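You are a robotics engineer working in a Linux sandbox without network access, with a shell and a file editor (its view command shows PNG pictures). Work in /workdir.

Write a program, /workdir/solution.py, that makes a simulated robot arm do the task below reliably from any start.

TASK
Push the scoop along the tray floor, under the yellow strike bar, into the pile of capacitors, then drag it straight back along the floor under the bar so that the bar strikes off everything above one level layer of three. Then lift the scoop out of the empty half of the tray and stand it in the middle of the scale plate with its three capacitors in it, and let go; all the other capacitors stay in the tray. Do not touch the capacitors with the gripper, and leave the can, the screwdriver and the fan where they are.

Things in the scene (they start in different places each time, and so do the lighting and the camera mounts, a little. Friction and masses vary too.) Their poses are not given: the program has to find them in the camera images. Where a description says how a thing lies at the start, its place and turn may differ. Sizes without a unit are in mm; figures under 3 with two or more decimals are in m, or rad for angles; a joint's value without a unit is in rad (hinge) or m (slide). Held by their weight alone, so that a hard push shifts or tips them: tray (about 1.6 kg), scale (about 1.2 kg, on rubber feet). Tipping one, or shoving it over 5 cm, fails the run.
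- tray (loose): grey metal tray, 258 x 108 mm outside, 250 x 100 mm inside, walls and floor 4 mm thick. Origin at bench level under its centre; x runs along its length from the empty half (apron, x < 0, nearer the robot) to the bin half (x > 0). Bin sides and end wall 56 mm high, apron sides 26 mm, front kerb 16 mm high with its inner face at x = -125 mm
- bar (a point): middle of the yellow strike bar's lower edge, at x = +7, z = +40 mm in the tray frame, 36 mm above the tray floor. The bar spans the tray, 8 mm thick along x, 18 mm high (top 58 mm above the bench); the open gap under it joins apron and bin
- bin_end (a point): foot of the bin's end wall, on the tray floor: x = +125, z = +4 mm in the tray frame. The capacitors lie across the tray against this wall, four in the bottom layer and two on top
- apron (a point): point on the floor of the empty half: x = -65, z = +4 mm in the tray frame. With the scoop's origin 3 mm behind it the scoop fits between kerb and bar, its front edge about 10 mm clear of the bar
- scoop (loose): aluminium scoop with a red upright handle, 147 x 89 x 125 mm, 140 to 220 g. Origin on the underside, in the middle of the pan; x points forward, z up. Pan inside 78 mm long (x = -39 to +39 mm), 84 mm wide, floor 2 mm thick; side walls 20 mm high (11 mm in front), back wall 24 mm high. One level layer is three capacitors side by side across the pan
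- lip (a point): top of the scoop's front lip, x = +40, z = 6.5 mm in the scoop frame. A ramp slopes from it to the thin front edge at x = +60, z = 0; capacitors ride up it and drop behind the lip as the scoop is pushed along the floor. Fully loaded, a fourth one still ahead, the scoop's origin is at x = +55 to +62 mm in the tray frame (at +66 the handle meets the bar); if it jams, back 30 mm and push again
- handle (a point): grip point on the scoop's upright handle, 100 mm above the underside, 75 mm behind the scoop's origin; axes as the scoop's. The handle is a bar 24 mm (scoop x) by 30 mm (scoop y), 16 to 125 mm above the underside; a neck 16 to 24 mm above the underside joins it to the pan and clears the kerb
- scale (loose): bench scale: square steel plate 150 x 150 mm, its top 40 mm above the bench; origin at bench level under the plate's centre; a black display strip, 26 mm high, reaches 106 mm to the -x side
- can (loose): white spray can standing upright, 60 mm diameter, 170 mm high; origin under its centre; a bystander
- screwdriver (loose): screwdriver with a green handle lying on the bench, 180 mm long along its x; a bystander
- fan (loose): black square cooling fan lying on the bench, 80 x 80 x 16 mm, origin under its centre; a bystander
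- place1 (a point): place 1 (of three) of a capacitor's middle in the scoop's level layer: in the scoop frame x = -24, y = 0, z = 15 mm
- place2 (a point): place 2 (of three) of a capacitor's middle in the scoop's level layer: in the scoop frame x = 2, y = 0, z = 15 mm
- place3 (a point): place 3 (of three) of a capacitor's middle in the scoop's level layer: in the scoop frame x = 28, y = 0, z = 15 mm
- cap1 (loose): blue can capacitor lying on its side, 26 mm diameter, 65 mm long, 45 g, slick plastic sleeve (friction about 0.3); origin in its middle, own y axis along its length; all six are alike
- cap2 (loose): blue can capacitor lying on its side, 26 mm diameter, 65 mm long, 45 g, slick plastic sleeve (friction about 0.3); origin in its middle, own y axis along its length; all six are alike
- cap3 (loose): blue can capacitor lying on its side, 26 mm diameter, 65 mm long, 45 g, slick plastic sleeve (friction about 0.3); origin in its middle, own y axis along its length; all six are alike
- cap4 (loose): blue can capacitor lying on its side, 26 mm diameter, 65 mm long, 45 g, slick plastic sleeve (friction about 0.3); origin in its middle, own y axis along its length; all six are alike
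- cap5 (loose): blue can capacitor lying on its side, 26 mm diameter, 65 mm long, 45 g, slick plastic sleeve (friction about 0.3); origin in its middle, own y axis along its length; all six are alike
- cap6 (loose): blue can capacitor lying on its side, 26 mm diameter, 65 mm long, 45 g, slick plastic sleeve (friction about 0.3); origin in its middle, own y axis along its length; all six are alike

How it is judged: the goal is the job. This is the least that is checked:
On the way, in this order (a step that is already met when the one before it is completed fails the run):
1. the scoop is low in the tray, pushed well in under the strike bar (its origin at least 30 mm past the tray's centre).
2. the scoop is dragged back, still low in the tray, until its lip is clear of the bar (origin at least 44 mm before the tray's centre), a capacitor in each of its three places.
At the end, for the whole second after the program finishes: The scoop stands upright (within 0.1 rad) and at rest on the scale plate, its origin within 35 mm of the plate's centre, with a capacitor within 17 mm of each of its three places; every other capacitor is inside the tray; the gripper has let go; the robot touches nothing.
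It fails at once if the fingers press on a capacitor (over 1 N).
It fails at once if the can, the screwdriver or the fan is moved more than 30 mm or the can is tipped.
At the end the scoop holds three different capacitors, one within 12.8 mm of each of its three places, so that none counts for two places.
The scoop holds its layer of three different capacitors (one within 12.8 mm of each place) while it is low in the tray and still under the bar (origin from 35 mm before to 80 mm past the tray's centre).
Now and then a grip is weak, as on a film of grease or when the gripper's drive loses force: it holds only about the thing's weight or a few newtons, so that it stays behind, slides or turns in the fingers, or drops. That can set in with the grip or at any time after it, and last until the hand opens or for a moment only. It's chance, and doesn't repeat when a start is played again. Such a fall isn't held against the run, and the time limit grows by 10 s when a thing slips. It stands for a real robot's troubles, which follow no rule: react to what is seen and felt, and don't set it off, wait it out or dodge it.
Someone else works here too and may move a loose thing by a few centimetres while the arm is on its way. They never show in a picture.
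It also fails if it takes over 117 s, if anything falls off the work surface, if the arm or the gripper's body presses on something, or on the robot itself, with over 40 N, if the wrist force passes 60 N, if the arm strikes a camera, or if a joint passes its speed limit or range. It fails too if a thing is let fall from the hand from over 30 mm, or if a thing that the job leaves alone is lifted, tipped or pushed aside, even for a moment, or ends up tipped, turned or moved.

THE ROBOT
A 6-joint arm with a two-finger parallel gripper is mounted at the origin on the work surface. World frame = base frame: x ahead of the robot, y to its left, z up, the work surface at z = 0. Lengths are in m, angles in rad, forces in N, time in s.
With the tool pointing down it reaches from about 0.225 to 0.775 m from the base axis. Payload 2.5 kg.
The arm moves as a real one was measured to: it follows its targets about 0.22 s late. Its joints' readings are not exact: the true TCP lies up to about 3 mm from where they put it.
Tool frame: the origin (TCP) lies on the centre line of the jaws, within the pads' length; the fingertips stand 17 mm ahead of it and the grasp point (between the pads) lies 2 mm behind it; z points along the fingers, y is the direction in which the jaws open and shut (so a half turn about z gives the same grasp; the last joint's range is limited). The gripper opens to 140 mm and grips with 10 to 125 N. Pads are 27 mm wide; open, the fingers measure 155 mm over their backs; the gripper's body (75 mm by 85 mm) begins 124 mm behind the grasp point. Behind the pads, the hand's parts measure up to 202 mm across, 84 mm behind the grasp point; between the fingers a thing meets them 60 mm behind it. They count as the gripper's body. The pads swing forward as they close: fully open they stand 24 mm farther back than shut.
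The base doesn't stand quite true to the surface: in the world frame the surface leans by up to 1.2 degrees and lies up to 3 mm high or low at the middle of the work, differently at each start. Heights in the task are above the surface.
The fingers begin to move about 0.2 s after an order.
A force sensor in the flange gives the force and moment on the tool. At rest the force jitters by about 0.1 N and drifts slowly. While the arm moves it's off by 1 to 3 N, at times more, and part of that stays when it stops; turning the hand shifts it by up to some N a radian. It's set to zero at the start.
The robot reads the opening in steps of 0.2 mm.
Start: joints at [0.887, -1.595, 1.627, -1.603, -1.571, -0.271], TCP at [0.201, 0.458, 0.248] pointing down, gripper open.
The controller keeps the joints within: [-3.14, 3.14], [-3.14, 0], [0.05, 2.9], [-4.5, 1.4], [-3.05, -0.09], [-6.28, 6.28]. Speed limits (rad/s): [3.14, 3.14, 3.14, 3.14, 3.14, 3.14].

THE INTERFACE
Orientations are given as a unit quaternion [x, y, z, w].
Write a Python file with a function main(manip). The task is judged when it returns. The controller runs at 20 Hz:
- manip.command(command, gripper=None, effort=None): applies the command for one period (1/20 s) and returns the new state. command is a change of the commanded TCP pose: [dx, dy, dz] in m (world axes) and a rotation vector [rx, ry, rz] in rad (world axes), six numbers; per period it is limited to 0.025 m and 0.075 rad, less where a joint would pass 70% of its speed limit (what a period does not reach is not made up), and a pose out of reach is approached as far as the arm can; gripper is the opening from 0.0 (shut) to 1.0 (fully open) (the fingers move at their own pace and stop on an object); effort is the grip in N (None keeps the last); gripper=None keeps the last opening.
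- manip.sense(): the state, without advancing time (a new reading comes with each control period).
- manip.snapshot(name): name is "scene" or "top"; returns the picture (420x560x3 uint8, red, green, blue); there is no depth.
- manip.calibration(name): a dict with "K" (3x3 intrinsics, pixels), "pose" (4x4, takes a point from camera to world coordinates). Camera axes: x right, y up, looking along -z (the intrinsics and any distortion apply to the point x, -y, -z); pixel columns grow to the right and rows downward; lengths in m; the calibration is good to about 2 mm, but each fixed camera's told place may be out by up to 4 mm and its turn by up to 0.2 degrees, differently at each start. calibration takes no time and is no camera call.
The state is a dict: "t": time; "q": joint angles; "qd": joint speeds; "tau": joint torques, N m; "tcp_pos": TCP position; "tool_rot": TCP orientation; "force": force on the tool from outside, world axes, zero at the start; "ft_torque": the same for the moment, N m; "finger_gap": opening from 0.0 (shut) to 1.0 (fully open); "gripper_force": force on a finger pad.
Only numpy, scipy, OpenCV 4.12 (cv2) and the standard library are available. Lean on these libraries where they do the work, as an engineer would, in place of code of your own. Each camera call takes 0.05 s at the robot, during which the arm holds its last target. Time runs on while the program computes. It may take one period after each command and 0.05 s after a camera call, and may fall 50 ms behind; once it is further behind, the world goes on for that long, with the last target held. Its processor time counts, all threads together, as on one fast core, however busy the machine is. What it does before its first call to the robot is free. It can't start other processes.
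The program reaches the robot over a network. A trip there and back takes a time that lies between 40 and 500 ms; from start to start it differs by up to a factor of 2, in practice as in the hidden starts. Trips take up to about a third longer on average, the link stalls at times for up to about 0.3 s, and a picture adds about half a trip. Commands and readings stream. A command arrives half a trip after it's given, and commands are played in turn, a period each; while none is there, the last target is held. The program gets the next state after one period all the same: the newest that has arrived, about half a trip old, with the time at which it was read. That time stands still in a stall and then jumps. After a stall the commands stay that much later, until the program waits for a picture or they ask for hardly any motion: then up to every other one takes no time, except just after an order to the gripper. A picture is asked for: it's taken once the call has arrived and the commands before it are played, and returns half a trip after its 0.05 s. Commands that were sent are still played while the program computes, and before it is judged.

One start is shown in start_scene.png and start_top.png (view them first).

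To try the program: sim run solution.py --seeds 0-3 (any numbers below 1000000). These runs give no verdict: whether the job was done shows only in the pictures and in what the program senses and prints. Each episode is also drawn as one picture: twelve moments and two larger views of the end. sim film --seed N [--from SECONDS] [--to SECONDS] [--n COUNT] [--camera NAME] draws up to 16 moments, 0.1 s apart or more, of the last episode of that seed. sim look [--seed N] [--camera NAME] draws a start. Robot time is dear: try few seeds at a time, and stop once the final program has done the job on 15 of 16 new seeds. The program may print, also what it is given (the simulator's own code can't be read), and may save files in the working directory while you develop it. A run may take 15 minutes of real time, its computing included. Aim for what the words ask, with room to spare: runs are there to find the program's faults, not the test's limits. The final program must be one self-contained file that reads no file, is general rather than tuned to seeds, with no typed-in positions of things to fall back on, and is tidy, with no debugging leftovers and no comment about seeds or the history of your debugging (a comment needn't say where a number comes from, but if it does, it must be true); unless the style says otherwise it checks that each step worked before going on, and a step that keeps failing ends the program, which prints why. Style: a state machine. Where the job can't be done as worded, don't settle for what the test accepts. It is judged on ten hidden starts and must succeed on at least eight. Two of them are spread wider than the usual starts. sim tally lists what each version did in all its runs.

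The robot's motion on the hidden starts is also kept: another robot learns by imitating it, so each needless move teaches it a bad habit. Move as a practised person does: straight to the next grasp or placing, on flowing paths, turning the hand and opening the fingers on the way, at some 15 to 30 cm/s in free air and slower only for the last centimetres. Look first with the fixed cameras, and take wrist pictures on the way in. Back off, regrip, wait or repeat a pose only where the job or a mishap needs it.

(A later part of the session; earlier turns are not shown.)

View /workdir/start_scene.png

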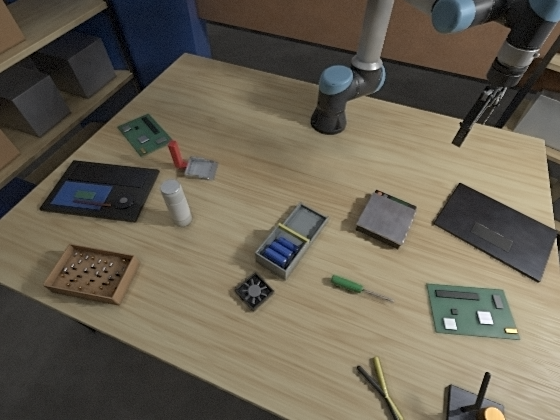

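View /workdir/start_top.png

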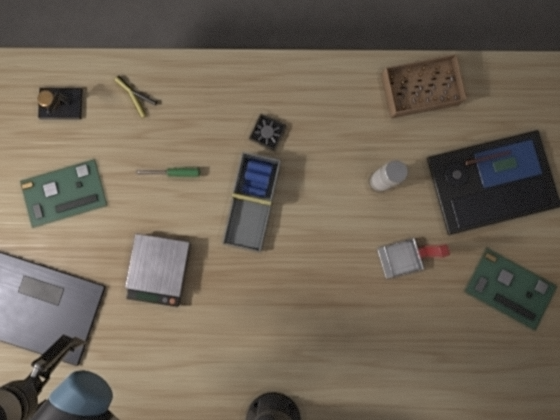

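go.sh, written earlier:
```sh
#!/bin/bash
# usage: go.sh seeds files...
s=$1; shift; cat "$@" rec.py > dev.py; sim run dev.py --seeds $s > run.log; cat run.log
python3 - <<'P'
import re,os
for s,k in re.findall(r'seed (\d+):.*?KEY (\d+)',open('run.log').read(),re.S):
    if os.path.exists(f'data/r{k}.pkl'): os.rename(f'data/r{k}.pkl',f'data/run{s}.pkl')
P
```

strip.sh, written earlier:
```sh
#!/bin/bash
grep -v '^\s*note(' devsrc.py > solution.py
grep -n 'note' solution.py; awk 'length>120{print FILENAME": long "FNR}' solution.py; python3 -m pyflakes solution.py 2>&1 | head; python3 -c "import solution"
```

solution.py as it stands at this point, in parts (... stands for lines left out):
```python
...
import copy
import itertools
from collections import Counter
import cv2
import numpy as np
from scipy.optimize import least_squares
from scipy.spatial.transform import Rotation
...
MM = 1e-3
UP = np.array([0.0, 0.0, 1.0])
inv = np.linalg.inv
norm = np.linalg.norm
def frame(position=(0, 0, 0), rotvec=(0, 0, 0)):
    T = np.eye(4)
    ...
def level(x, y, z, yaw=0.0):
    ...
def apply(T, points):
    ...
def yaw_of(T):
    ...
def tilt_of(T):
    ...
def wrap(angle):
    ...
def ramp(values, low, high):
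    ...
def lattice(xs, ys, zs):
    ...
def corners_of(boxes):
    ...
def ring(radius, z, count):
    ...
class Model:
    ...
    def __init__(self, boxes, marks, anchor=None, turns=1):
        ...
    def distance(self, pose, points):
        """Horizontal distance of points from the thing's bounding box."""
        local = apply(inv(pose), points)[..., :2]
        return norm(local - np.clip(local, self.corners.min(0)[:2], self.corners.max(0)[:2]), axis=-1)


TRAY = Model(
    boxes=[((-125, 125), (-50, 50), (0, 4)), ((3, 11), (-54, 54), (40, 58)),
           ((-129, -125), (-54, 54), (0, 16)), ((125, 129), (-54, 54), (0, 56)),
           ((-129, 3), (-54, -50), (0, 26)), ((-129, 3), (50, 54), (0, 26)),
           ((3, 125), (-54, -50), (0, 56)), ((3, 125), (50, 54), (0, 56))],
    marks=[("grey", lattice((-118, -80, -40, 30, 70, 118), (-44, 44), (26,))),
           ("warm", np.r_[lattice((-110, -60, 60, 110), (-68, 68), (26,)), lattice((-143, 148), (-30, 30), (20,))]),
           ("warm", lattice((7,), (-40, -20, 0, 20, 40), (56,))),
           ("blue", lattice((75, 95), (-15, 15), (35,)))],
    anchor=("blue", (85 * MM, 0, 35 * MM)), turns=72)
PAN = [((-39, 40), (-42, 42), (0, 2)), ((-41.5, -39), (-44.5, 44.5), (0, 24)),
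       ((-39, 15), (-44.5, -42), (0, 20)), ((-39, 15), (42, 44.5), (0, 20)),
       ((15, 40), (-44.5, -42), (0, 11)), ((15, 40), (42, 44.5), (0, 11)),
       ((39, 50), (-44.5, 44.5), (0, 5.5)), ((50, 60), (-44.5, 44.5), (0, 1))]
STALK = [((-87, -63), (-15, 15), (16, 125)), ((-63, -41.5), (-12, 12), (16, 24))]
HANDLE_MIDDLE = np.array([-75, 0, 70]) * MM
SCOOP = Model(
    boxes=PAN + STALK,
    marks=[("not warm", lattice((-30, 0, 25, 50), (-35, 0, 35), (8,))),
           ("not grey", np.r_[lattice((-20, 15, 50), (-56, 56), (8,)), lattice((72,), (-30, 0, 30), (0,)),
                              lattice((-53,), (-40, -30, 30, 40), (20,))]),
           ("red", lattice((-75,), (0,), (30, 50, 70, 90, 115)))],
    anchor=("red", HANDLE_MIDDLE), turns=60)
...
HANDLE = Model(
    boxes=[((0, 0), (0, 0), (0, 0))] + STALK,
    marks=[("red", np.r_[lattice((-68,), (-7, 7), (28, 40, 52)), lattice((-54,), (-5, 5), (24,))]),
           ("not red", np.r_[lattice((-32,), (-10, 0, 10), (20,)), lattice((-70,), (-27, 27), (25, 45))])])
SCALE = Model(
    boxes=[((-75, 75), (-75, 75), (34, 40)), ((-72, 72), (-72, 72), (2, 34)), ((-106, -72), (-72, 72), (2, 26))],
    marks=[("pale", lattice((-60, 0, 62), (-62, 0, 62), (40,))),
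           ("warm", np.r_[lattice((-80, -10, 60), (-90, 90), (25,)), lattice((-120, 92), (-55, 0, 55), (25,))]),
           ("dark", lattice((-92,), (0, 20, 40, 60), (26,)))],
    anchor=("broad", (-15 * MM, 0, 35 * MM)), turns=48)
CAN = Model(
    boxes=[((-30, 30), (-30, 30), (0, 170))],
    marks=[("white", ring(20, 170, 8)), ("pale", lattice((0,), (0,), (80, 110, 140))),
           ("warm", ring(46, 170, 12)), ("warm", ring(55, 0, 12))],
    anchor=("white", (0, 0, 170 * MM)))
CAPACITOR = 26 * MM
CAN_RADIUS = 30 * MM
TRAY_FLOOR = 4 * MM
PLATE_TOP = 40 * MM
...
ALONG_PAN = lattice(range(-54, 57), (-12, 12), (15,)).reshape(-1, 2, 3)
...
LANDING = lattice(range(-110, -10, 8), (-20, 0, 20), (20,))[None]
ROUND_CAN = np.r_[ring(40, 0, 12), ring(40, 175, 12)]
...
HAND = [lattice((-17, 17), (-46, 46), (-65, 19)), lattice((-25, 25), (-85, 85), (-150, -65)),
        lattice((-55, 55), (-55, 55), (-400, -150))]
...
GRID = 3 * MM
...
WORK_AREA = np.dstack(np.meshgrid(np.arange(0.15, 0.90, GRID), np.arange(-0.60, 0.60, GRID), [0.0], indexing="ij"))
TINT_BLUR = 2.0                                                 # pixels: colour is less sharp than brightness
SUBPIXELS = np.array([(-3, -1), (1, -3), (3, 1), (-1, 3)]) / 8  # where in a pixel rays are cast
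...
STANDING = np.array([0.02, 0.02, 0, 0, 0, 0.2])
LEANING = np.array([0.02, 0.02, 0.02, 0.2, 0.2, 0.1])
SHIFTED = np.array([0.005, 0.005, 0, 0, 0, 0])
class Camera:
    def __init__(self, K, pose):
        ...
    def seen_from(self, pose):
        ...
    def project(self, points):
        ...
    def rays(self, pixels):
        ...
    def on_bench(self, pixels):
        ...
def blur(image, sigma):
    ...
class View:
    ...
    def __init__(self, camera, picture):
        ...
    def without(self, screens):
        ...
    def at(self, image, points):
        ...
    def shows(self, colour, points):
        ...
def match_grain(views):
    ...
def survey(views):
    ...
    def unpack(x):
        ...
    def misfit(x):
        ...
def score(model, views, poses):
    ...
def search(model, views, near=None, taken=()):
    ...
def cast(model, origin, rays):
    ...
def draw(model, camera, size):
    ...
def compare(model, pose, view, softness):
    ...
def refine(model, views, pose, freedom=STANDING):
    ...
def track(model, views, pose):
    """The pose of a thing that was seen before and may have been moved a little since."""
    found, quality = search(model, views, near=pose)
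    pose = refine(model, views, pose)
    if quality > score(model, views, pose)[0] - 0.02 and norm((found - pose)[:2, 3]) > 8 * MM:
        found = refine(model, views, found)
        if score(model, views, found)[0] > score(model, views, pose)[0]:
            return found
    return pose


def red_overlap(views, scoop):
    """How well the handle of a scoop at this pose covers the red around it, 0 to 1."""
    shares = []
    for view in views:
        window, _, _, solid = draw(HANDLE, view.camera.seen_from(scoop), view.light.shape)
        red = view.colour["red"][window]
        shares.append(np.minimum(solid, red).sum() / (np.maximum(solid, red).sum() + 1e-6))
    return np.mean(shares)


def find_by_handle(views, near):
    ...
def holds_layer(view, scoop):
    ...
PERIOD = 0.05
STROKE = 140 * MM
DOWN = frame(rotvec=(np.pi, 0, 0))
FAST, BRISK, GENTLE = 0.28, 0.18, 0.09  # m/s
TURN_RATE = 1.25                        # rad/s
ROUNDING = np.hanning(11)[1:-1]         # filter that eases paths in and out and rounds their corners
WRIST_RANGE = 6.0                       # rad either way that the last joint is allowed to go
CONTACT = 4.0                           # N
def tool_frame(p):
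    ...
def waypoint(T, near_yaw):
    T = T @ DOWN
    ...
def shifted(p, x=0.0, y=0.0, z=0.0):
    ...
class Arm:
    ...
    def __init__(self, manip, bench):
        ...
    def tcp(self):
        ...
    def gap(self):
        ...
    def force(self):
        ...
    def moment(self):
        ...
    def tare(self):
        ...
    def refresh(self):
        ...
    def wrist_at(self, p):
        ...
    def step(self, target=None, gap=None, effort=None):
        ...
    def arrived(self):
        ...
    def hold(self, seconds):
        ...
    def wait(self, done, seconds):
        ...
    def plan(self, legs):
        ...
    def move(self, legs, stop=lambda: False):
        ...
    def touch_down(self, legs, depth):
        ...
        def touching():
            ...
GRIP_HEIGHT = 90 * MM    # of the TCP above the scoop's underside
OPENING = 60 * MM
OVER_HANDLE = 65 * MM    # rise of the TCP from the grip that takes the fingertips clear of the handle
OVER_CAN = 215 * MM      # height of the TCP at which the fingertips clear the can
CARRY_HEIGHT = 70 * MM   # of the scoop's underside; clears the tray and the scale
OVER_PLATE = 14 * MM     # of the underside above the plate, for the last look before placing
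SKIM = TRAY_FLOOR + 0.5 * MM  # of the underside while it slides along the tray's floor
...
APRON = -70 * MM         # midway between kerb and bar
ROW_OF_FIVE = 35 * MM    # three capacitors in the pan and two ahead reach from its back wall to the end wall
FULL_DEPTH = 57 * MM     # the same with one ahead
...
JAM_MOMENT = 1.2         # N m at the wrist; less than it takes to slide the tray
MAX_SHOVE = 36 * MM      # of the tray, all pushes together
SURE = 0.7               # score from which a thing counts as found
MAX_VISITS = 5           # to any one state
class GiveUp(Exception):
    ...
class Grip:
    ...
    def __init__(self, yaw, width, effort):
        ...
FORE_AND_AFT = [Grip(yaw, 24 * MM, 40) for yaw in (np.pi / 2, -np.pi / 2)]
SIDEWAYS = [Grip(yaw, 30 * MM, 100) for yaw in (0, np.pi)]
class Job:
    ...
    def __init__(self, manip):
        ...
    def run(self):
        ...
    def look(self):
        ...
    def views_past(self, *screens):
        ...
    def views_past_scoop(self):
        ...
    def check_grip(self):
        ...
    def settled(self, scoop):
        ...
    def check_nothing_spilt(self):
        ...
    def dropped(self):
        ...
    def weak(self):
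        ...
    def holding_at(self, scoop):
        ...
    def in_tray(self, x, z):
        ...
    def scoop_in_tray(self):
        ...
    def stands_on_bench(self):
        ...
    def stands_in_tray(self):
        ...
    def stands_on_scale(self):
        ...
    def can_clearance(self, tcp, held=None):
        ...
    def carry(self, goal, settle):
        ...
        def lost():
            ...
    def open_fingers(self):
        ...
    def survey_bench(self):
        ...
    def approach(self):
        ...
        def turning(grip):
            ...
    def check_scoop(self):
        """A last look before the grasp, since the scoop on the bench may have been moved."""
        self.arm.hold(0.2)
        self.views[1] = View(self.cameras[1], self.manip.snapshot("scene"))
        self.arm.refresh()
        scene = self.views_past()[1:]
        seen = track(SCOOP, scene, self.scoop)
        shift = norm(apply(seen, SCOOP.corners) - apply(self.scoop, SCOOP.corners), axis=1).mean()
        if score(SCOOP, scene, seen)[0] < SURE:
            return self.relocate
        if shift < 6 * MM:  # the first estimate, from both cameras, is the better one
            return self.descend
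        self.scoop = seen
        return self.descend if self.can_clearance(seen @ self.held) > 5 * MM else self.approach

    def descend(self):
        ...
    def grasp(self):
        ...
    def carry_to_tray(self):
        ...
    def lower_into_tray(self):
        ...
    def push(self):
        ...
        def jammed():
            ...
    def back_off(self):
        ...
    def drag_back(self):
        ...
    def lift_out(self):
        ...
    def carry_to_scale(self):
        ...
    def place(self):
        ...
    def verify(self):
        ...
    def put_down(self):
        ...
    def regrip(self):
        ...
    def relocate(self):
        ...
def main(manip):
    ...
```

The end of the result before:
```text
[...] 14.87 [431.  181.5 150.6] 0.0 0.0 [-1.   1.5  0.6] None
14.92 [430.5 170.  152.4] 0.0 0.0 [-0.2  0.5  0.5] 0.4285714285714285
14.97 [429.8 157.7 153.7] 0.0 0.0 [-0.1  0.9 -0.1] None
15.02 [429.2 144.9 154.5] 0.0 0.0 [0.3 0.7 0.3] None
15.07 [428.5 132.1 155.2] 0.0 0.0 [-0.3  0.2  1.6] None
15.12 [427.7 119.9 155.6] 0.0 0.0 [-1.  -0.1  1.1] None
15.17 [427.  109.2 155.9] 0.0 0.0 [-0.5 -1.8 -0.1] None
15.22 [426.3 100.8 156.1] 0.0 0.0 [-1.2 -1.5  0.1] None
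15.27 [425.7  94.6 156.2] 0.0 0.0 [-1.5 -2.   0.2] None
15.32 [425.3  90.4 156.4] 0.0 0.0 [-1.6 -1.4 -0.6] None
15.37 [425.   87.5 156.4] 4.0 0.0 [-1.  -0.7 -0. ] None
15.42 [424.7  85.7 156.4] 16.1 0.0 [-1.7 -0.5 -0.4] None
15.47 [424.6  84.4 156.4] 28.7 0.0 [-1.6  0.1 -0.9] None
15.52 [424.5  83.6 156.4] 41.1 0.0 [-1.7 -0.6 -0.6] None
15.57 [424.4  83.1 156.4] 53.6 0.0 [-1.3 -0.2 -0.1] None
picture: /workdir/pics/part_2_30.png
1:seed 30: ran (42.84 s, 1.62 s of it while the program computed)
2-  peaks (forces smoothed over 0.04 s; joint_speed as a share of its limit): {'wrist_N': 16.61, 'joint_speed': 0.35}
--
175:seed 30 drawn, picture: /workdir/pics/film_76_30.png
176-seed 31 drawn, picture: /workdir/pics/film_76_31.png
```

```bash
cd /workdir && ./strip.sh; md5sum solution.py; sim run solution.py --seeds 100-107 | tee final1.log
```

```text
1382a0458d0b3e19a255bc85e85549e1  solution.py
seed 100: ran (29.54 s, 0.53 s of it while the program computed)
  peaks (forces smoothed over 0.04 s; joint_speed as a share of its limit): {'wrist_N': 21.4, 'joint_speed': 0.47}
  printed:
    The scoop stands on the scale with three capacitors.
seed 101: ran (25.44 s, 0.53 s of it while the program computed)
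  peaks (forces smoothed over 0.04 s; joint_speed as a share of its limit): {'wrist_N': 16.98, 'joint_speed': 0.29}
  printed:
    The scoop stands on the scale with three capacitors.
seed 102: ran (25.58 s, 0.62 s of it while the program computed)
  peaks (forces smoothed over 0.04 s; joint_speed as a share of its limit): {'wrist_N': 20.92, 'joint_speed': 0.43}; upsets: ['scoop was moved 26 mm at 2.3 s']
  printed:
    The scoop stands on the scale with three capacitors.
seed 103: ran (27.97 s, 0.56 s of it while the program computed)
  peaks (forces smoothed over 0.04 s; joint_speed as a share of its limit): {'wrist_N': 18.56, 'joint_speed': 0.35}; upsets: ['scoop was moved 18 mm at 2.7 s']
  printed:
    The scoop stands on the scale with three capacitors.
seed 104: ran (27.07 s, 0.55 s of it while the program computed)
  peaks (forces smoothed over 0.04 s; joint_speed as a share of its limit): {'wrist_N': 17.14, 'joint_speed': 0.43}
  printed:
    The scoop stands on the scale with three capacitors.
seed 105: ran (34.95 s, 1.07 s of it while the program computed)
  peaks (forces smoothed over 0.04 s; joint_speed as a share of its limit): {'wrist_N': 17.17, 'joint_speed': 0.49}; upsets: ['scoop was moved 29 mm at 2.9 s']
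  printed:
    Looking for the scoop.
    The scoop stands on the scale with three capacitors.
seed 106: ran (27.12 s, 0.59 s of it while the program computed)
  peaks (forces smoothed over 0.04 s; joint_speed as a share of its limit): {'wrist_N': 18.52, 'joint_speed': 0.37}
  printed:
    The scoop stands on the scale with three capacitors.
seed 107: ran (39.47 s, 0.97 s of it while the program computed)
  peaks (forces smoothed over 0.04 s; joint_speed as a share of its limit): {'wrist_N': 23.75, 'joint_speed': 0.39}
  printed:
    Looking for the scoop.
    The scoop stands on the scale with three capacitors.
seed 100 drawn, picture: /workdir/pics/film_84_100.png
seed 101 drawn, picture: /workdir/pics/film_84_101.png
seed 102 drawn, picture: /workdir/pics/film_84_102.png
seed 103 drawn, picture: /workdir/pics/film_84_103.png
seed 104 drawn, picture: /workdir/pics/film_84_104.png
seed 105 drawn, picture: /workdir/pics/film_84_105.png
seed 106 drawn, picture: /workdir/pics/film_84_106.png
seed 107 drawn, picture: /workdir/pics/film_84_107.png
8 run
```

View /workdir/pics/film_84_105.png

View /workdir/pics/film_84_107.png

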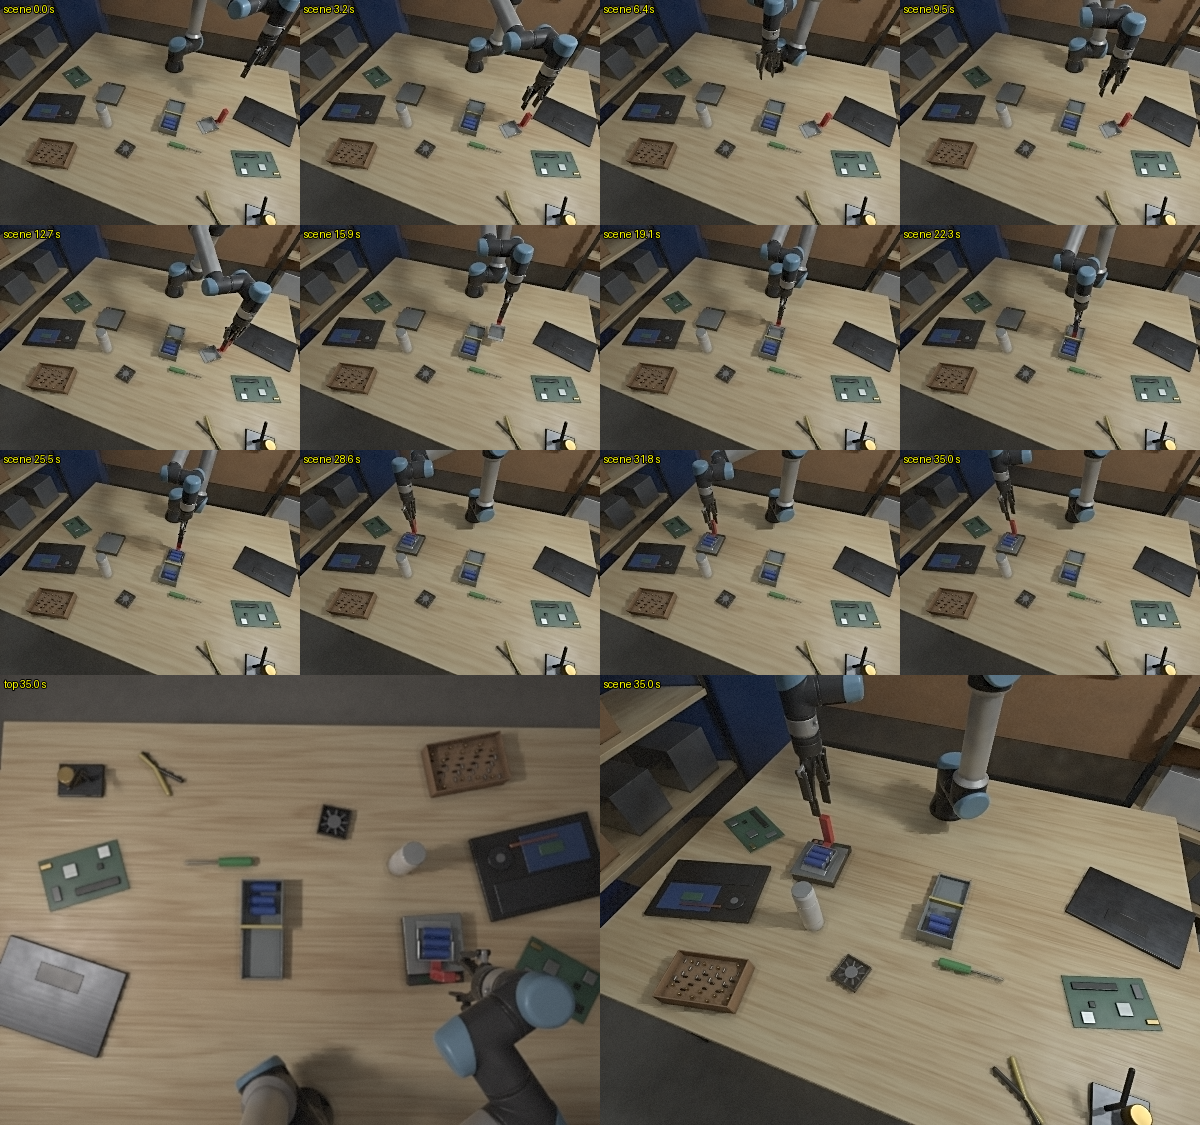

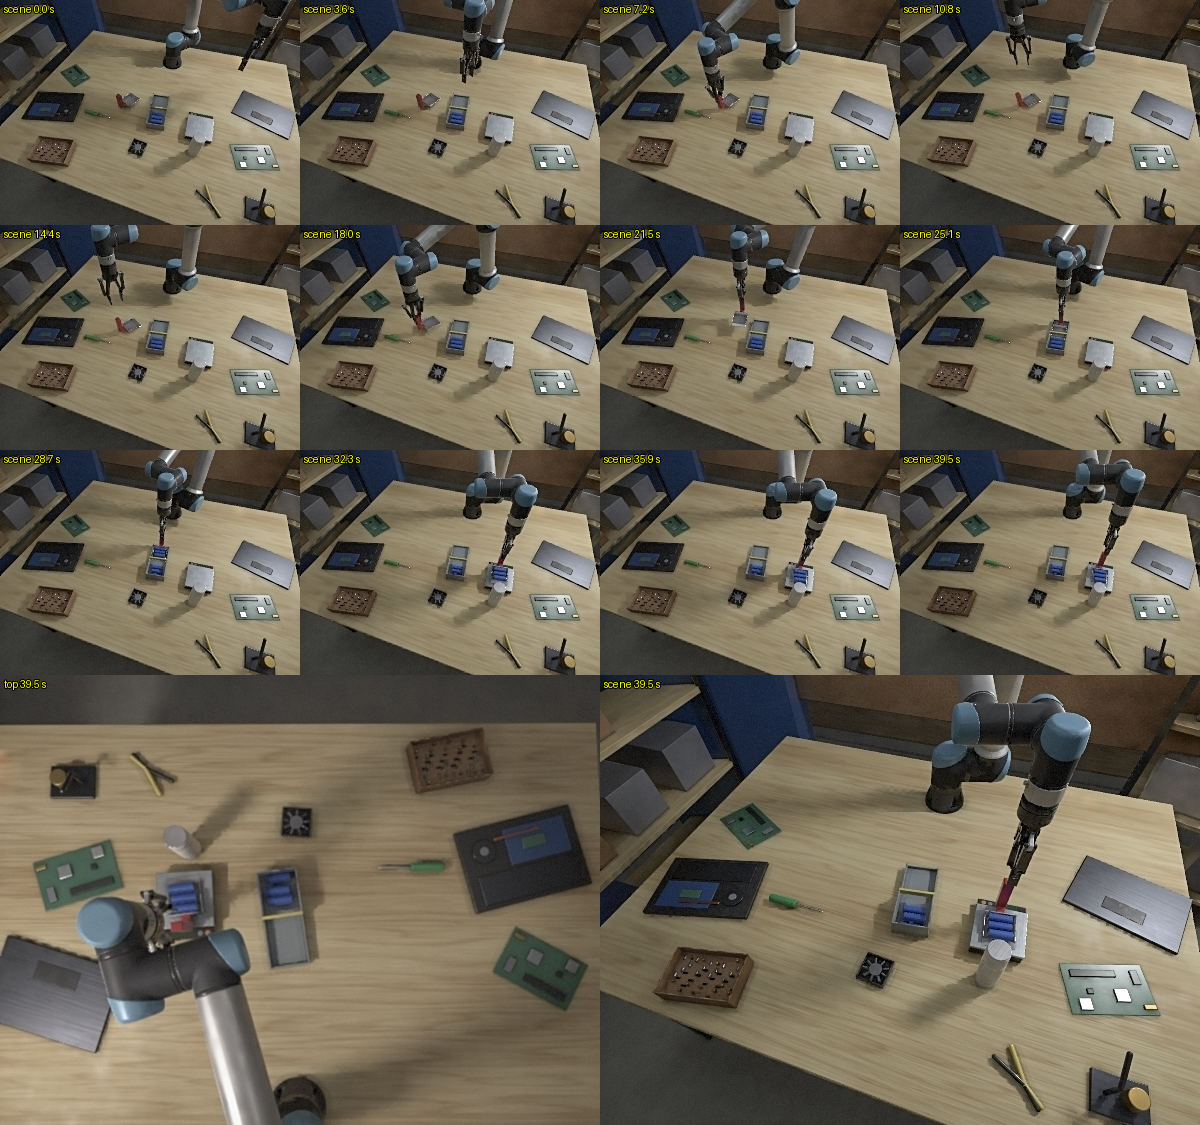

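```bash
cd /workdir && sim film --seed 107 --from 6.2 --to 9.2 --n 12; ./go.sh 105,107 devsrc.py | grep -v -E 'rooms|bench|zfit' | awk '/^seed/{n=0} {n++} n<26'
```

```text
picture: /workdir/pics/part_3_107.png
seed 105: ran (34.95 s, 1.07 s of it while the program computed)
  peaks (forces smoothed over 0.04 s; joint_speed as a share of its limit): {'wrist_N': 17.1, 'joint_speed': 0.49}; upsets: ['scoop was moved 29 mm at 3.0 s']
  printed:
    KEY 4724161
    1.07 scoop [464.1 341.3 0.0 | 0.0 0.0 -54.0] 0.9943
    1.12 tray [479.0 114.0 0.0 | 0.0 0.0 0.0] 0.97
    1.12 scale [452.9 -328.0 0.0 | 0.0 0.0 7.5] 0.9596
    1.12 can [660.0 -246.0 0.0 | 0.0 0.0 -180.0] 0.9106
    1.27 start [466.4 336.8 0.0 | 0.0 0.0 -53.4] [478.1 117.9 0.0 | 0.0 0.0 0.3]
    1.27 STATE approach
    2.92 STATE check_scoop
    3.81 relook [485.3 346.9 0.0 | 0.0 0.0 -39.3] 0.023 [0.6404]
    3.81 STATE relocate
    Looking for the scoop.
    7.57 fits [484.6 359.5 -5.5 | -1.0 2.5 -52.7] [484.6 359.5 -5.5 | -1.0 2.5 -52.7] [484.7 359.5 -5.5 | -1.0 2.5 -52.7] [0.7788 0.7782 0.7789]
    7.57 found [484.7 359.5 -5.5 | -1.0 2.5 -52.7]
    7.74 found [488.7 355.7 0.0 | 0.0 0.0 -53.6] [478.0 117.8 0.0 | 0.0 0.0 0.3] [453.4 -324.7 0.0 | 0.0 0.0 4.5]
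    7.74 spilt 0
    7.74 STATE approach
    10.05 STATE check_scoop
    10.85 relook [487.9 356.9 0.0 | 0.0 0.0 -52.7] 0.0016 [0.9923]
    10.85 STATE descend
    11.80 STATE grasp
    12.70 STATE carry_to_tray
    15.78 grip 0.9934 0.9934 [-0.008  0.006  0.14 ]
seed 107: ran (30.42 s, 0.56 s of it while the program computed)
  peaks (forces smoothed over 0.04 s; joint_speed as a share of its limit): {'wrist_N': 17.67, 'joint_speed': 0.39}
  printed:
    KEY 4681059
    1.04 scoop [471.5 -179.5 0.0 | 0.0 0.0 156.0] 0.9722
    1.09 tray [498.3 33.2 0.0 | 0.0 0.0 10.0] 0.9741
    1.09 scale [549.0 294.0 0.0 | 0.0 0.0 0.0] 0.9022
    1.09 can [696.0 288.0 0.0 | 0.0 0.0 -180.0] 0.8589
    1.23 start [471.9 -173.9 0.0 | 0.0 0.0 160.1] [497.4 34.3 0.0 | 0.0 0.0 8.1]
    1.23 STATE approach
    4.67 STATE check_scoop
    5.45 relook [471.5 -175.5 0.0 | 0.0 0.0 159.5] 0.0017 [0.9359]
    5.45 STATE descend
    6.40 STATE grasp
    7.15 STATE carry_to_tray
    11.57 grip 0.9934 0.9934 [-0.008  0.006  0.21 ]
    11.72 tray [497.3 34.7 0.0 | 0.0 0.0 8.1] [-76.6 2.2 90.0 | 180.0 0.0 -90.0] [0.9779]
    11.72 STATE lower_into_tray
    14.82 touch True 0.0014
    14.82 STATE push
    17.42 jam [0.035  0.036  0.0371] 0.041
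    17.42 STATE drag_back
    19.17 STATE lift_out
    20.92 grip 0.9934 0.9934 [0. 0. 0.]
    20.92 layer [0.079 0.079]
seed 105 drawn, picture: /workdir/pics/film_86_105.png
seed 107 drawn, picture: /workdir/pics/film_86_107.png
2 run
```

View /workdir/pics/part_3_107.png

```bash
cd /workdir && cat t4.py; cat t12.py | head -50; python3 - <<'P'
import pickle,cv2,numpy as np
L=pickle.load(open('data/run105.pkl','rb'))
print([(n,round(s['t'],2)) for n,_,s in L['img']])
ims=[L['img'][i][1][150:330,330:510] for i in (1,2)]
cv2.imwrite('pics/z.png',cv2.resize(np.hstack(ims)[...,::-1],None,fx=3,fy=3,interpolation=cv2.INTER_CUBIC))
P
```

View /workdir/pics/z.png

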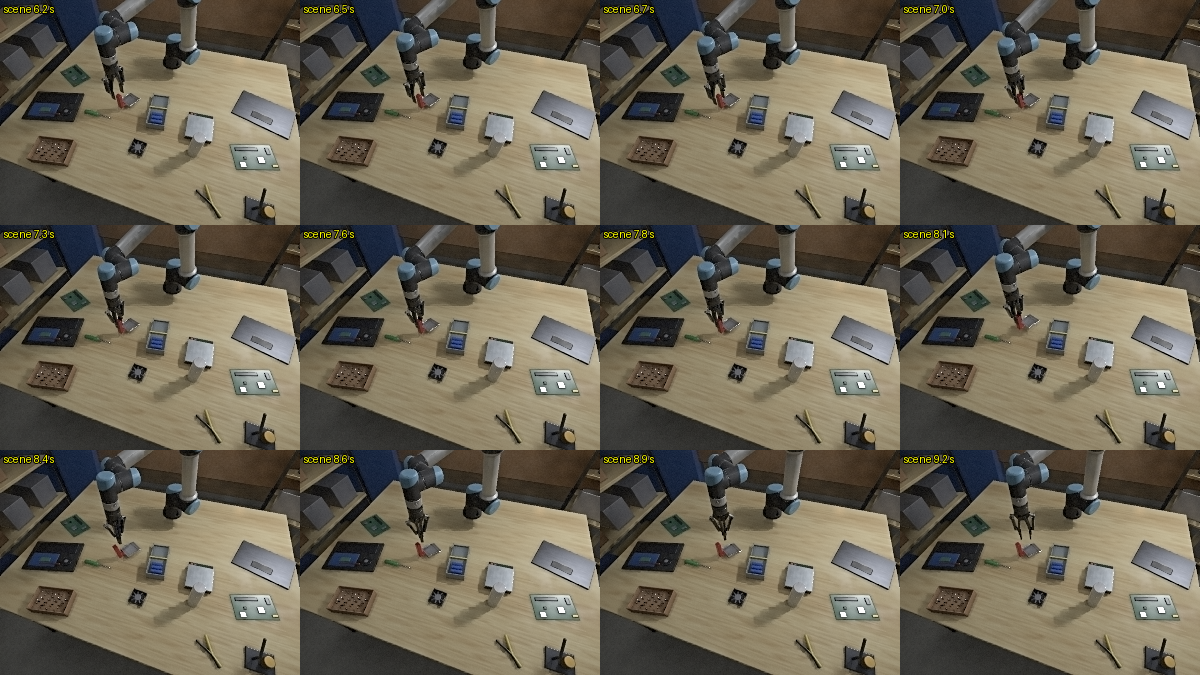

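```text
import pickle,sys
from solution import *
def over(im,model,T,cam,S):
    c=Camera(cam.K,inv(T)@cam.pose);u=c.project(model.corners);lo=np.int32(u.min(0)*S-4);hi=np.int32(u.max(0)*S+8)
    w=np.s_[lo[1]:hi[1],lo[0]:hi[0]];px=(np.mgrid[w][::-1].reshape(2,-1).T+.5)/S-.5
    f=cast(model,c.pose[:3,3],c.rays(px))[0].reshape((hi-lo)[::-1])
    e=(f!=np.roll(f,1,0))|(f!=np.roll(f,1,1));im[w][e]=im[w][e]*.5+np.array([0,127,0])
f=lambda x:'[%.1f %.1f %.1f | %.1f %.1f %.1f]' % (*(x[:3, 3] * 1e3), *Rotation.from_matrix(x[:3, :3]).as_euler('xyz', degrees=True))
def load(s):
    L=pickle.load(open(f'data/run{s}.pkl','rb'));no={}
    for _,t,a in L['notes']:no.setdefault(t,[]).append(a)
    B,*P=no['bench'][0];cams={n:Camera(L['cal'][n]['K'],p) for n,p in zip(('top','scene'),P)}
    def get(i):
        n,im,st=L['img'][i];return View(cams[n],im),im,inv(B)@frame(st['tcp_pos'],Rotation.from_quat(st['tool_rot']).as_rotvec())
    return L,no,get
if __name__=='__main__':
  rows=[]
  for s in (3,5,6):
    L,no,get=load(s);G=no['tray'][1][1].copy();G[:2,3]=(-.075,0);row=[]
    for i in(3,4,6,8):
        v,im,tcp=get(i);S=tcp@inv(G)
        im=cv2.resize(im[...,::-1],None,fx=8,fy=8,interpolation=cv2.INTER_CUBIC);over(im,SCOOP,S,v.camera,8)
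        u=np.int32(v.camera.project(S[:3,3])*8);row.append(im[u[1]-350:u[1]+250,u[0]-250:u[0]+250])
    rows.append(np.hstack(row))
  cv2.imwrite('pics/z.png',np.vstack(rows))
from t4 import *
np.set_printoptions(precision=0,suppress=True,linewidth=200)
line=lattice(range(-56,57,2),(-10,0,10),(15,)).reshape(-1,3,3)
for s in list(range(2,24))+[101,106]:
    L,no,get=load(s);o=[]
    try: G=[a[1] for a in no['tray'] if len(a)>2][0]
    except: continue
    st=[(t,a[0]) for t,g,a in L['notes'] if g=='STATE']
    for i,(n,im,x) in enumerate(L['img']):
        name=[a for t,a in st if t<x['t']-.01][-1] if i>1 else ''
        if n=='scene' and name in('lift_out','carry_to_scale','verify'):
            v,_,tcp=get(i);S=tcp@inv(G) if name!='verify' else [a[1] for a in no['touch'] if np.ndim(a[1])==2][0]
            p=v.at(-v.tint[...,1],apply(S,line)).mean(1);o.append(2*(p>.5*np.percentile(p,80)).sum())
    print(s,np.array(o))
[('top', 0.41), ('scene', 0.99), ('scene', 3.73), ('top', 6.75), ('scene', 7.33), ('scene', 10.85), ('top', 15.19), ('scene', 15.78), ('top', 24.58), ('scene', 25.17), ('top', 28.19), ('scene', 28.77), ('top', 32.89), ('scene', 33.48)]
```

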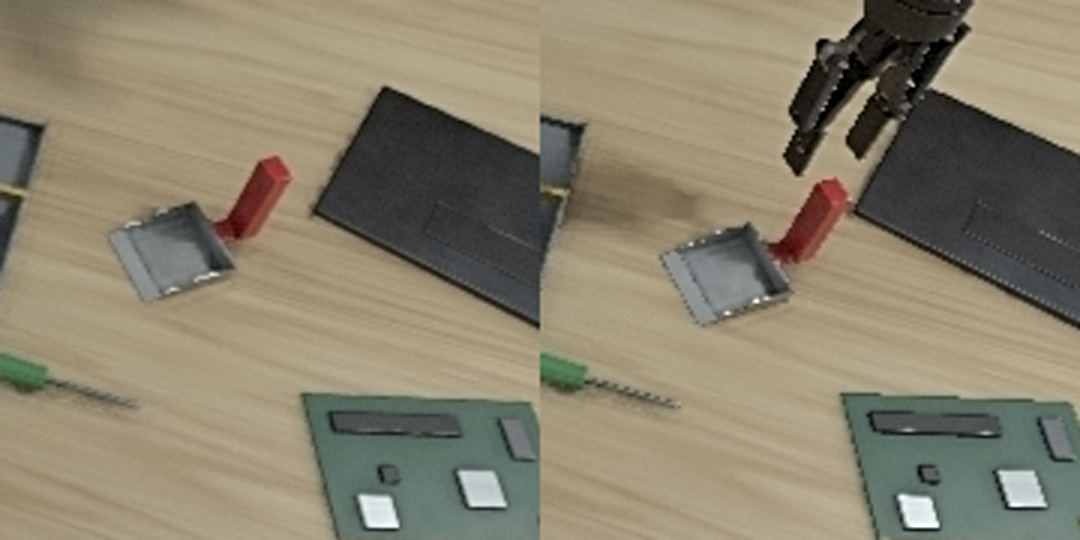

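```bash
cd /workdir && python3 - <<'P'
s=open('devsrc.py').read()
def rep(a,b):
    global s
    assert s.count(a)==1,(s.count(a),a)
    s=s.replace(a,b)
rep("""self.corners.max(0)[:2]), axis=-1)
""","""self.corners.max(0)[:2]), axis=-1)

    def shift(self, before, after):
        \"\"\"How far the thing's corners move, on average, from one pose to another.\"\"\"
        return norm(apply(after, self.corners) - apply(before, self.corners), axis=1).mean()
""")
rep("""    if quality > score(model, views, pose)[0] - 0.02 and norm((found - pose)[:2, 3]) > 8 * MM:
        found = refine(model, views, found)
        if score(model, views, found)[0] > score(model, views, pose)[0]:
""","""    kept = score(model, views, pose)[0]
    if quality > kept + 0.05 or (quality > kept - 0.02 and model.shift(pose, found) > 8 * MM):
        found = refine(model, views, found)
        if score(model, views, found)[0] > kept:
""")
rep("""        shift = norm(apply(seen, SCOOP.corners) - apply(self.scoop, SCOOP.corners), axis=1).mean()
        note("relook", seen, shift, score""","""        note("relook", seen, score""")
rep("if shift < 6 * MM:  # the first estimate","if SCOOP.shift(self.scoop, seen) < 6 * MM:  # the first estimate")
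open('devsrc.py','w').write(s)
P
cp solution.py old_solution.py; ./strip.sh
cat > t13.py <<'P'
from t4 import *
import old_solution as O, glob,re
rng=np.random.default_rng(0); bad={'old':0,'new':0}; N=0
for s in list(range(9,36))+[105,107]:
    try: L,no,get=load(s); S0=no['start'][0][0]; can=no['can'][0][0]; v,im,tcp=get(2)
    except Exception as e: continue
    if L['img'][2][0]!='scene': continue
    sc=[v.without((apply(can,ROUND_CAN),*(apply(tcp,b) for b in HAND)))]
    a,b=O.track(O.SCOOP,sc,S0),track(SCOOP,sc,S0)
    errs=[]
    for k in range(12):   # pretend it had been somewhere else before
        an=rng.uniform(0,6.28);r=rng.uniform(.015,.04)
        P=level(b[0,3]+r*np.cos(an),b[1,3]+r*np.sin(an),0,yaw_of(b)+rng.normal()*.03)
        e=[SCOOP.shift(b,x) for x in (O.track(O.SCOOP,sc,P),track(SCOOP,sc,P))]; errs.append(e)
    errs=np.array(errs);bad['old']+=(errs[:,0]>.005).sum();bad['new']+=(errs[:,1]>.005).sum();N+=12
    print(s,'%.1f'%(SCOOP.shift(a,b)*1e3),f(b),'%.2f'%score(SCOOP,sc,b)[0],np.round(errs.max(0)*1e3,1))
print(bad,N)
P
python3 t13.py
```

```text
9 0.0 [589.4 186.9 0.0 | 0.0 0.0 96.2] 0.97 [0.2 0.2]
10 0.0 [568.0 350.3 0.0 | 0.0 0.0 -17.1] 0.99 [11.3 11.3]
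11 0.0 [538.7 306.6 0.0 | 0.0 0.0 -60.2] 0.99 [0.1 0.1]
12 0.0 [517.2 -205.9 0.0 | 0.0 0.0 121.3] 0.94 [0.7 0.7]
13 0.0 [495.2 -264.0 0.0 | 0.0 0.0 -99.6] 0.97 [1.5 1.5]
14 0.0 [536.8 193.3 0.0 | 0.0 0.0 -171.8] 0.93 [16.1  0.1]
15 0.0 [546.5 -296.7 0.0 | 0.0 0.0 163.8] 0.91 [26.5  0.1]
16 0.0 [567.4 239.2 0.0 | 0.0 0.0 -37.3] 0.99 [5.1 5.1]
17 0.0 [506.2 294.6 0.0 | 0.0 0.0 -120.3] 0.97 [1.9 1.9]
18 0.0 [503.9 233.4 0.0 | 0.0 0.0 -161.2] 0.90 [0.1 0.1]
19 0.0 [458.2 -343.8 0.0 | 0.0 0.0 -172.6] 0.94 [8.2 5.6]
20 0.0 [408.4 -261.6 0.0 | 0.0 0.0 -131.0] 0.72 [29.4  1.8]
21 0.0 [518.7 -312.0 0.0 | 0.0 0.0 143.9] 0.91 [0.1 0.1]
22 0.0 [547.1 299.9 0.0 | 0.0 0.0 5.7] 0.92 [0.5 0.5]
23 0.0 [598.5 -322.6 0.0 | 0.0 0.0 77.7] 0.94 [9.5 9.5]
24 0.0 [504.5 213.7 0.0 | 0.0 0.0 139.5] 0.79 [0.4 0.4]
25 0.0 [549.5 -164.1 0.0 | 0.0 0.0 -110.0] 0.90 [12.3 12.3]
26 0.0 [479.4 -272.0 0.0 | 0.0 0.0 -75.2] 0.96 [0.8 0.8]
27 0.0 [480.3 -170.5 0.0 | 0.0 0.0 118.3] 0.96 [6.9 6.9]
28 0.0 [574.7 -196.8 0.0 | 0.0 0.0 -124.2] 0.91 [12. 12.]
29 0.0 [621.4 -171.7 0.0 | 0.0 0.0 169.6] 0.97 [0.5 0.5]
30 0.0 [507.7 199.2 0.0 | 0.0 0.0 -14.5] 0.99 [0.1 0.1]
31 0.0 [549.5 287.9 0.0 | 0.0 0.0 73.4] 0.97 [2.6 2.6]
32 0.0 [531.1 -309.0 0.0 | 0.0 0.0 -21.5] 0.97 [0.3 0.3]
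33 0.0 [477.0 223.3 0.0 | 0.0 0.0 121.7] 0.95 [0.1 0.1]
34 0.0 [513.0 -356.5 0.0 | 0.0 0.0 -56.9] 0.94 [13.9 13.9]
35 0.0 [539.8 191.9 0.0 | 0.0 0.0 -133.0] 0.98 [12.2  1.4]
105 16.8 [489.7 355.5 0.0 | 0.0 0.0 -53.5] 0.99 [16.8  0.1]
107 0.0 [471.5 -175.5 0.0 | 0.0 0.0 159.5] 0.94 [0.2 0.2]
{'old': np.int64(23), 'new': np.int64(13)} 348
```

```bash
cd /workdir && python3 - <<'P'
s=open('devsrc.py').read()
a=s.index("    found, quality = search(model, views, near=pose)"); b=s.index("def red_overlap")
s=s[:a]+'''    found, quality = search(model, views, near=pose)
    moved = quality > score(model, views, pose)[0] and model.shift(pose, found) > 8 * MM
    fits = [refine(model, views, start) for start in ([pose, found] if moved else [pose])]
    return fits[score(model, views, np.array(fits)).argmax()]


'''+s[b:]
open('devsrc.py','w').write(s)
P
./strip.sh; python3 t13.py | awk '{print $1,$2,$(NF-1),$NF}' | column -c 160
cat > t14.py <<'P'
# tray / scale tracking: old against new on the stored pictures
from t4 import *
import old_solution as O,time
for s in list(range(16,36))+[105,107]:
    L,no,get=load(s); can=no['can'][0][0]; st=[(t,a[0]) for t,g,a in L['notes'] if g=='STATE']
    try:G=[a[1] for a in no['tray'] if len(a)>2][0]
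    except: continue
    o=[]
    for i,(n,im,x) in enumerate(L['img']):
        name=[a for t,a in st if t<x['t']-.01][-1] if i>1 else ''
        if n=='scene' and name in('carry_to_tray','lift_out','carry_to_scale'):
            v,_,tcp=get(i);S=tcp@inv(G)
            scr=(apply(S,corners_of(PAN)),apply(S,corners_of(STALK)),apply(can,ROUND_CAN),*(apply(tcp,b) for b in HAND))
            vs=[get(i-1)[0].without(scr),v.without(scr)]
            M,P=(TRAY,no['start'][0][1]) if name=='carry_to_tray' else (SCALE,no['scale'][0 if name=='lift_out' else 1][0])
            a,b=O.track(M,vs,P),track(M,vs,P);o.append('%s %.1f/%.1f'%(name[-5:],M.shift(P,a)*1e3,M.shift(P,b)*1e3))
    print(s,o)
P
python3 t14.py
```

```text
16 ['_tray 0.3/0.3', 't_out 13.9/13.9', 'scale 0.3/0.3']
17 ['_tray 0.2/0.2', 't_out 7.4/7.4', 'scale 0.8/0.8']
18 ['_tray 0.4/0.4', 't_out 9.7/9.7', 'scale 0.8/0.8']
19 ['_tray 0.1/0.1', 't_out 4.0/4.0', 'scale 1.0/1.0']
20 ['_tray 0.0/0.0', 't_out 14.5/14.5', 'scale 1.1/1.1']
21 ['_tray 0.2/0.2', 't_out 10.0/10.0', 'scale 0.7/0.7']
22 ['_tray 0.3/0.3', 't_out 10.8/10.8', 'scale 0.7/0.7']
23 ['_tray 0.1/0.1', 't_out 4.2/4.2', 'scale 1.6/1.6']
24 ['_tray 0.2/0.2', 't_out 3.9/3.9', 'scale 0.4/0.4']
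25 ['_tray 0.2/0.2', 't_out 5.2/5.2', 'scale 0.7/0.7']
26 ['_tray 0.4/0.4', 't_out 6.5/6.5', 'scale 1.0/1.0']
27 ['_tray 0.1/0.1', 't_out 4.8/4.8', 'scale 1.4/1.4']
28 ['_tray 0.1/0.1', 't_out 6.2/6.2', 'scale 1.1/1.1']
29 ['_tray 0.1/0.1', 't_out 3.6/3.6', 'scale 0.6/0.6']
30 ['_tray 0.7/0.7', 't_out 4.8/4.8', 'scale 0.6/0.6']
31 ['_tray 0.0/0.0', 't_out 8.0/8.0', 'scale 1.0/1.0']
32 ['_tray 0.1/0.1', 't_out 6.3/6.3', 't_out 6.3/6.3', 'scale 0.5/0.5']
33 ['_tray 0.8/0.8', 't_out 3.8/3.8', 'scale 0.5/0.5']
34 ['_tray 0.4/0.4', 't_out 7.4/7.4', 'scale 0.8/0.8']
35 ['_tray 0.6/0.6', 't_out 8.0/8.0', 'scale 0.4/0.4']
105 ['_tray 0.4/0.4', 't_out 6.7/6.7', 'scale 0.5/0.5']
107 ['_tray 0.4/0.4', 't_out 7.2/7.2', 'scale 0.7/0.7']
bash: column: command not found
```

```bash
cd /workdir && python3 t13.py
```

```text
9 0.1 [589.4 187.0 0.0 | 0.0 0.0 96.2] 0.97 [0.2 0.1]
10 0.0 [568.0 350.3 0.0 | 0.0 0.0 -17.1] 0.99 [11.3  0.2]
11 0.0 [538.7 306.6 0.0 | 0.0 0.0 -60.2] 0.99 [0.1 0.1]
12 0.0 [517.2 -205.9 0.0 | 0.0 0.0 121.3] 0.94 [0.7 0.3]
13 0.0 [495.2 -264.0 0.0 | 0.0 0.0 -99.6] 0.97 [1.5 0.6]
14 0.0 [536.8 193.3 0.0 | 0.0 0.0 -171.8] 0.93 [16.1  0.1]
15 0.0 [546.5 -296.7 0.0 | 0.0 0.0 163.8] 0.91 [26.5  0.1]
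16 0.0 [567.4 239.2 0.0 | 0.0 0.0 -37.3] 0.99 [5.1 0.4]
17 0.0 [506.2 294.6 0.0 | 0.0 0.0 -120.3] 0.97 [1.9 1.9]
18 0.0 [503.9 233.4 0.0 | 0.0 0.0 -161.2] 0.90 [0.1 0.1]
19 0.0 [458.2 -343.8 0.0 | 0.0 0.0 -172.6] 0.94 [8.2 0.5]
20 0.0 [408.4 -261.6 0.0 | 0.0 0.0 -131.0] 0.72 [29.4  1.8]
21 0.0 [518.7 -312.0 0.0 | 0.0 0.0 143.9] 0.91 [0.1 0.1]
22 0.0 [547.1 299.9 0.0 | 0.0 0.0 5.7] 0.92 [0.5 0.5]
23 0.0 [598.5 -322.6 0.0 | 0.0 0.0 77.7] 0.94 [9.5 9.5]
24 0.0 [504.5 213.7 0.0 | 0.0 0.0 139.5] 0.79 [0.4 0.4]
25 0.3 [549.2 -164.1 0.0 | 0.0 0.0 -110.1] 0.90 [12.7 12.7]
26 0.0 [479.4 -272.0 0.0 | 0.0 0.0 -75.2] 0.96 [0.8 0.3]
27 0.2 [480.2 -170.4 0.0 | 0.0 0.0 118.2] 0.96 [6.7 6.7]
28 0.0 [574.7 -196.8 0.0 | 0.0 0.0 -124.2] 0.91 [12. 12.]
29 0.0 [621.4 -171.7 0.0 | 0.0 0.0 169.6] 0.97 [0.5 0.5]
30 0.0 [507.7 199.2 0.0 | 0.0 0.0 -14.5] 0.99 [0.1 0.1]
31 0.1 [549.6 287.9 0.0 | 0.0 0.0 73.4] 0.97 [2.5 2.5]
32 0.2 [530.9 -309.1 0.0 | 0.0 0.0 -21.5] 0.97 [0.3 0.1]
33 0.0 [477.0 223.3 0.0 | 0.0 0.0 121.7] 0.95 [0.1 0.1]
34 0.0 [513.0 -356.5 0.0 | 0.0 0.0 -56.9] 0.94 [13.9 13.9]
35 1.2 [539.9 192.4 0.0 | 0.0 0.0 -134.1] 0.98 [13.3 12. ]
105 16.8 [489.7 355.5 0.0 | 0.0 0.0 -53.5] 0.99 [16.8  0.1]
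107 0.0 [471.5 -175.5 0.0 | 0.0 0.0 159.5] 0.94 [0.2 0.2]
{'old': np.int64(23), 'new': np.int64(8)} 348
```

```bash
cd /workdir && python3 - <<'P'
s=open('devsrc.py').read()
a=s.index("    found, quality = search(model, views, near=pose)"); b=s.index("def red_overlap")
s=s[:a]+'''    found, quality = search(model, views, near=pose)
    moved = quality > score(model, views, pose)[0] + 0.03 and model.shift(pose, found) > 6 * MM
    return refine(model, views, found if moved else pose)


'''+s[b:]
open('devsrc.py','w').write(s)
P
./strip.sh; python3 t13.py; python3 t14.py
```

```text
9 0.1 [589.4 187.0 0.0 | 0.0 0.0 96.2] 0.97 [0.2 0.1]
10 0.0 [568.0 350.3 0.0 | 0.0 0.0 -17.1] 0.99 [11.3  0.1]
11 0.0 [538.7 306.6 0.0 | 0.0 0.0 -60.2] 0.99 [0.1 0.1]
12 0.0 [517.2 -205.9 0.0 | 0.0 0.0 121.3] 0.94 [0.7 0.3]
13 0.5 [495.3 -264.5 0.0 | 0.0 0.0 -99.7] 0.97 [1.7 0.1]
14 0.0 [536.8 193.3 0.0 | 0.0 0.0 -171.8] 0.93 [16.1  0.1]
15 0.0 [546.5 -296.7 0.0 | 0.0 0.0 163.8] 0.91 [26.5  0.1]
16 0.0 [567.4 239.2 0.0 | 0.0 0.0 -37.3] 0.99 [5.1 0.4]
17 0.0 [506.2 294.6 0.0 | 0.0 0.0 -120.3] 0.97 [1.9 0.2]
18 0.0 [503.9 233.4 0.0 | 0.0 0.0 -161.2] 0.90 [0.1 0.1]
19 0.0 [458.2 -343.8 0.0 | 0.0 0.0 -172.6] 0.94 [8.2 0.1]
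20 0.0 [408.4 -261.6 0.0 | 0.0 0.0 -131.0] 0.72 [29.4  1.8]
21 0.0 [518.7 -312.0 0.0 | 0.0 0.0 143.9] 0.91 [0.1 0.1]
22 0.0 [547.1 299.9 0.0 | 0.0 0.0 5.7] 0.92 [0.5 0.1]
23 0.0 [598.5 -322.6 0.0 | 0.0 0.0 77.7] 0.94 [9.5 0.1]
24 0.0 [504.4 213.7 0.0 | 0.0 0.0 139.5] 0.79 [0.4 0.4]
25 0.0 [549.5 -164.1 0.0 | 0.0 0.0 -110.0] 0.90 [12.3  3.3]
26 0.0 [479.4 -272.0 0.0 | 0.0 0.0 -75.2] 0.96 [0.8 0.2]
27 0.2 [480.2 -170.4 0.0 | 0.0 0.0 118.2] 0.96 [6.7 0.1]
28 0.0 [574.7 -196.8 0.0 | 0.0 0.0 -124.2] 0.91 [12.   0.2]
29 0.0 [621.4 -171.7 0.0 | 0.0 0.0 169.6] 0.97 [0.5 0.2]
30 0.0 [507.7 199.2 0.0 | 0.0 0.0 -14.5] 0.99 [0.1 0. ]
31 0.1 [549.6 287.9 0.0 | 0.0 0.0 73.4] 0.97 [2.5 0.1]
32 0.0 [531.1 -309.0 0.0 | 0.0 0.0 -21.5] 0.97 [0.3 0.2]
33 0.1 [477.0 223.3 0.0 | 0.0 0.0 121.7] 0.95 [0.1 0.1]
34 0.0 [513.0 -356.5 0.0 | 0.0 0.0 -56.9] 0.94 [13.8  0.1]
35 1.2 [539.9 192.4 0.0 | 0.0 0.0 -134.1] 0.98 [13.3  0.1]
105 16.8 [489.7 355.5 0.0 | 0.0 0.0 -53.5] 0.99 [16.8  0.1]
107 0.0 [471.5 -175.5 0.0 | 0.0 0.0 159.5] 0.94 [0.2 0.2]
{'old': np.int64(22), 'new': np.int64(0)} 348
16 ['_tray 0.3/0.3', 't_out 13.9/13.9', 'scale 0.3/0.3']
17 ['_tray 0.2/0.2', 't_out 7.4/7.4', 'scale 0.8/0.8']
18 ['_tray 0.4/0.4', 't_out 9.7/9.7', 'scale 0.8/0.8']
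19 ['_tray 0.1/0.1', 't_out 4.0/4.0', 'scale 1.0/1.0']
20 ['_tray 0.0/0.0', 't_out 14.5/14.5', 'scale 1.1/1.1']
21 ['_tray 0.2/0.2', 't_out 10.0/10.0', 'scale 0.7/0.7']
22 ['_tray 0.3/0.3', 't_out 10.8/10.8', 'scale 0.7/0.7']
23 ['_tray 0.1/0.1', 't_out 4.2/4.2', 'scale 1.6/1.5']
24 ['_tray 0.2/0.2', 't_out 3.9/3.9', 'scale 0.4/0.4']
25 ['_tray 0.2/0.2', 't_out 5.2/5.2', 'scale 0.7/0.7']
26 ['_tray 0.4/0.4', 't_out 6.5/6.5', 'scale 1.0/1.0']
27 ['_tray 0.1/0.1', 't_out 4.8/4.8', 'scale 1.4/1.4']
28 ['_tray 0.1/0.1', 't_out 6.2/6.2', 'scale 1.1/1.0']
29 ['_tray 0.1/0.1', 't_out 3.6/3.6', 'scale 0.6/0.6']
30 ['_tray 0.7/0.7', 't_out 4.8/4.8', 'scale 0.6/0.6']
31 ['_tray 0.0/0.0', 't_out 8.0/8.0', 'scale 1.0/1.0']
32 ['_tray 0.1/0.1', 't_out 6.3/6.3', 't_out 6.3/6.3', 'scale 0.5/0.5']
33 ['_tray 0.8/0.8', 't_out 3.8/3.8', 'scale 0.5/0.5']
34 ['_tray 0.4/0.4', 't_out 7.4/7.4', 'scale 0.8/0.8']
35 ['_tray 0.6/0.6', 't_out 8.0/8.0', 'scale 0.4/0.4']
105 ['_tray 0.4/0.4', 't_out 6.7/6.7', 'scale 0.5/0.5']
107 ['_tray 0.4/0.4', 't_out 7.2/7.2', 'scale 0.7/0.7']
```

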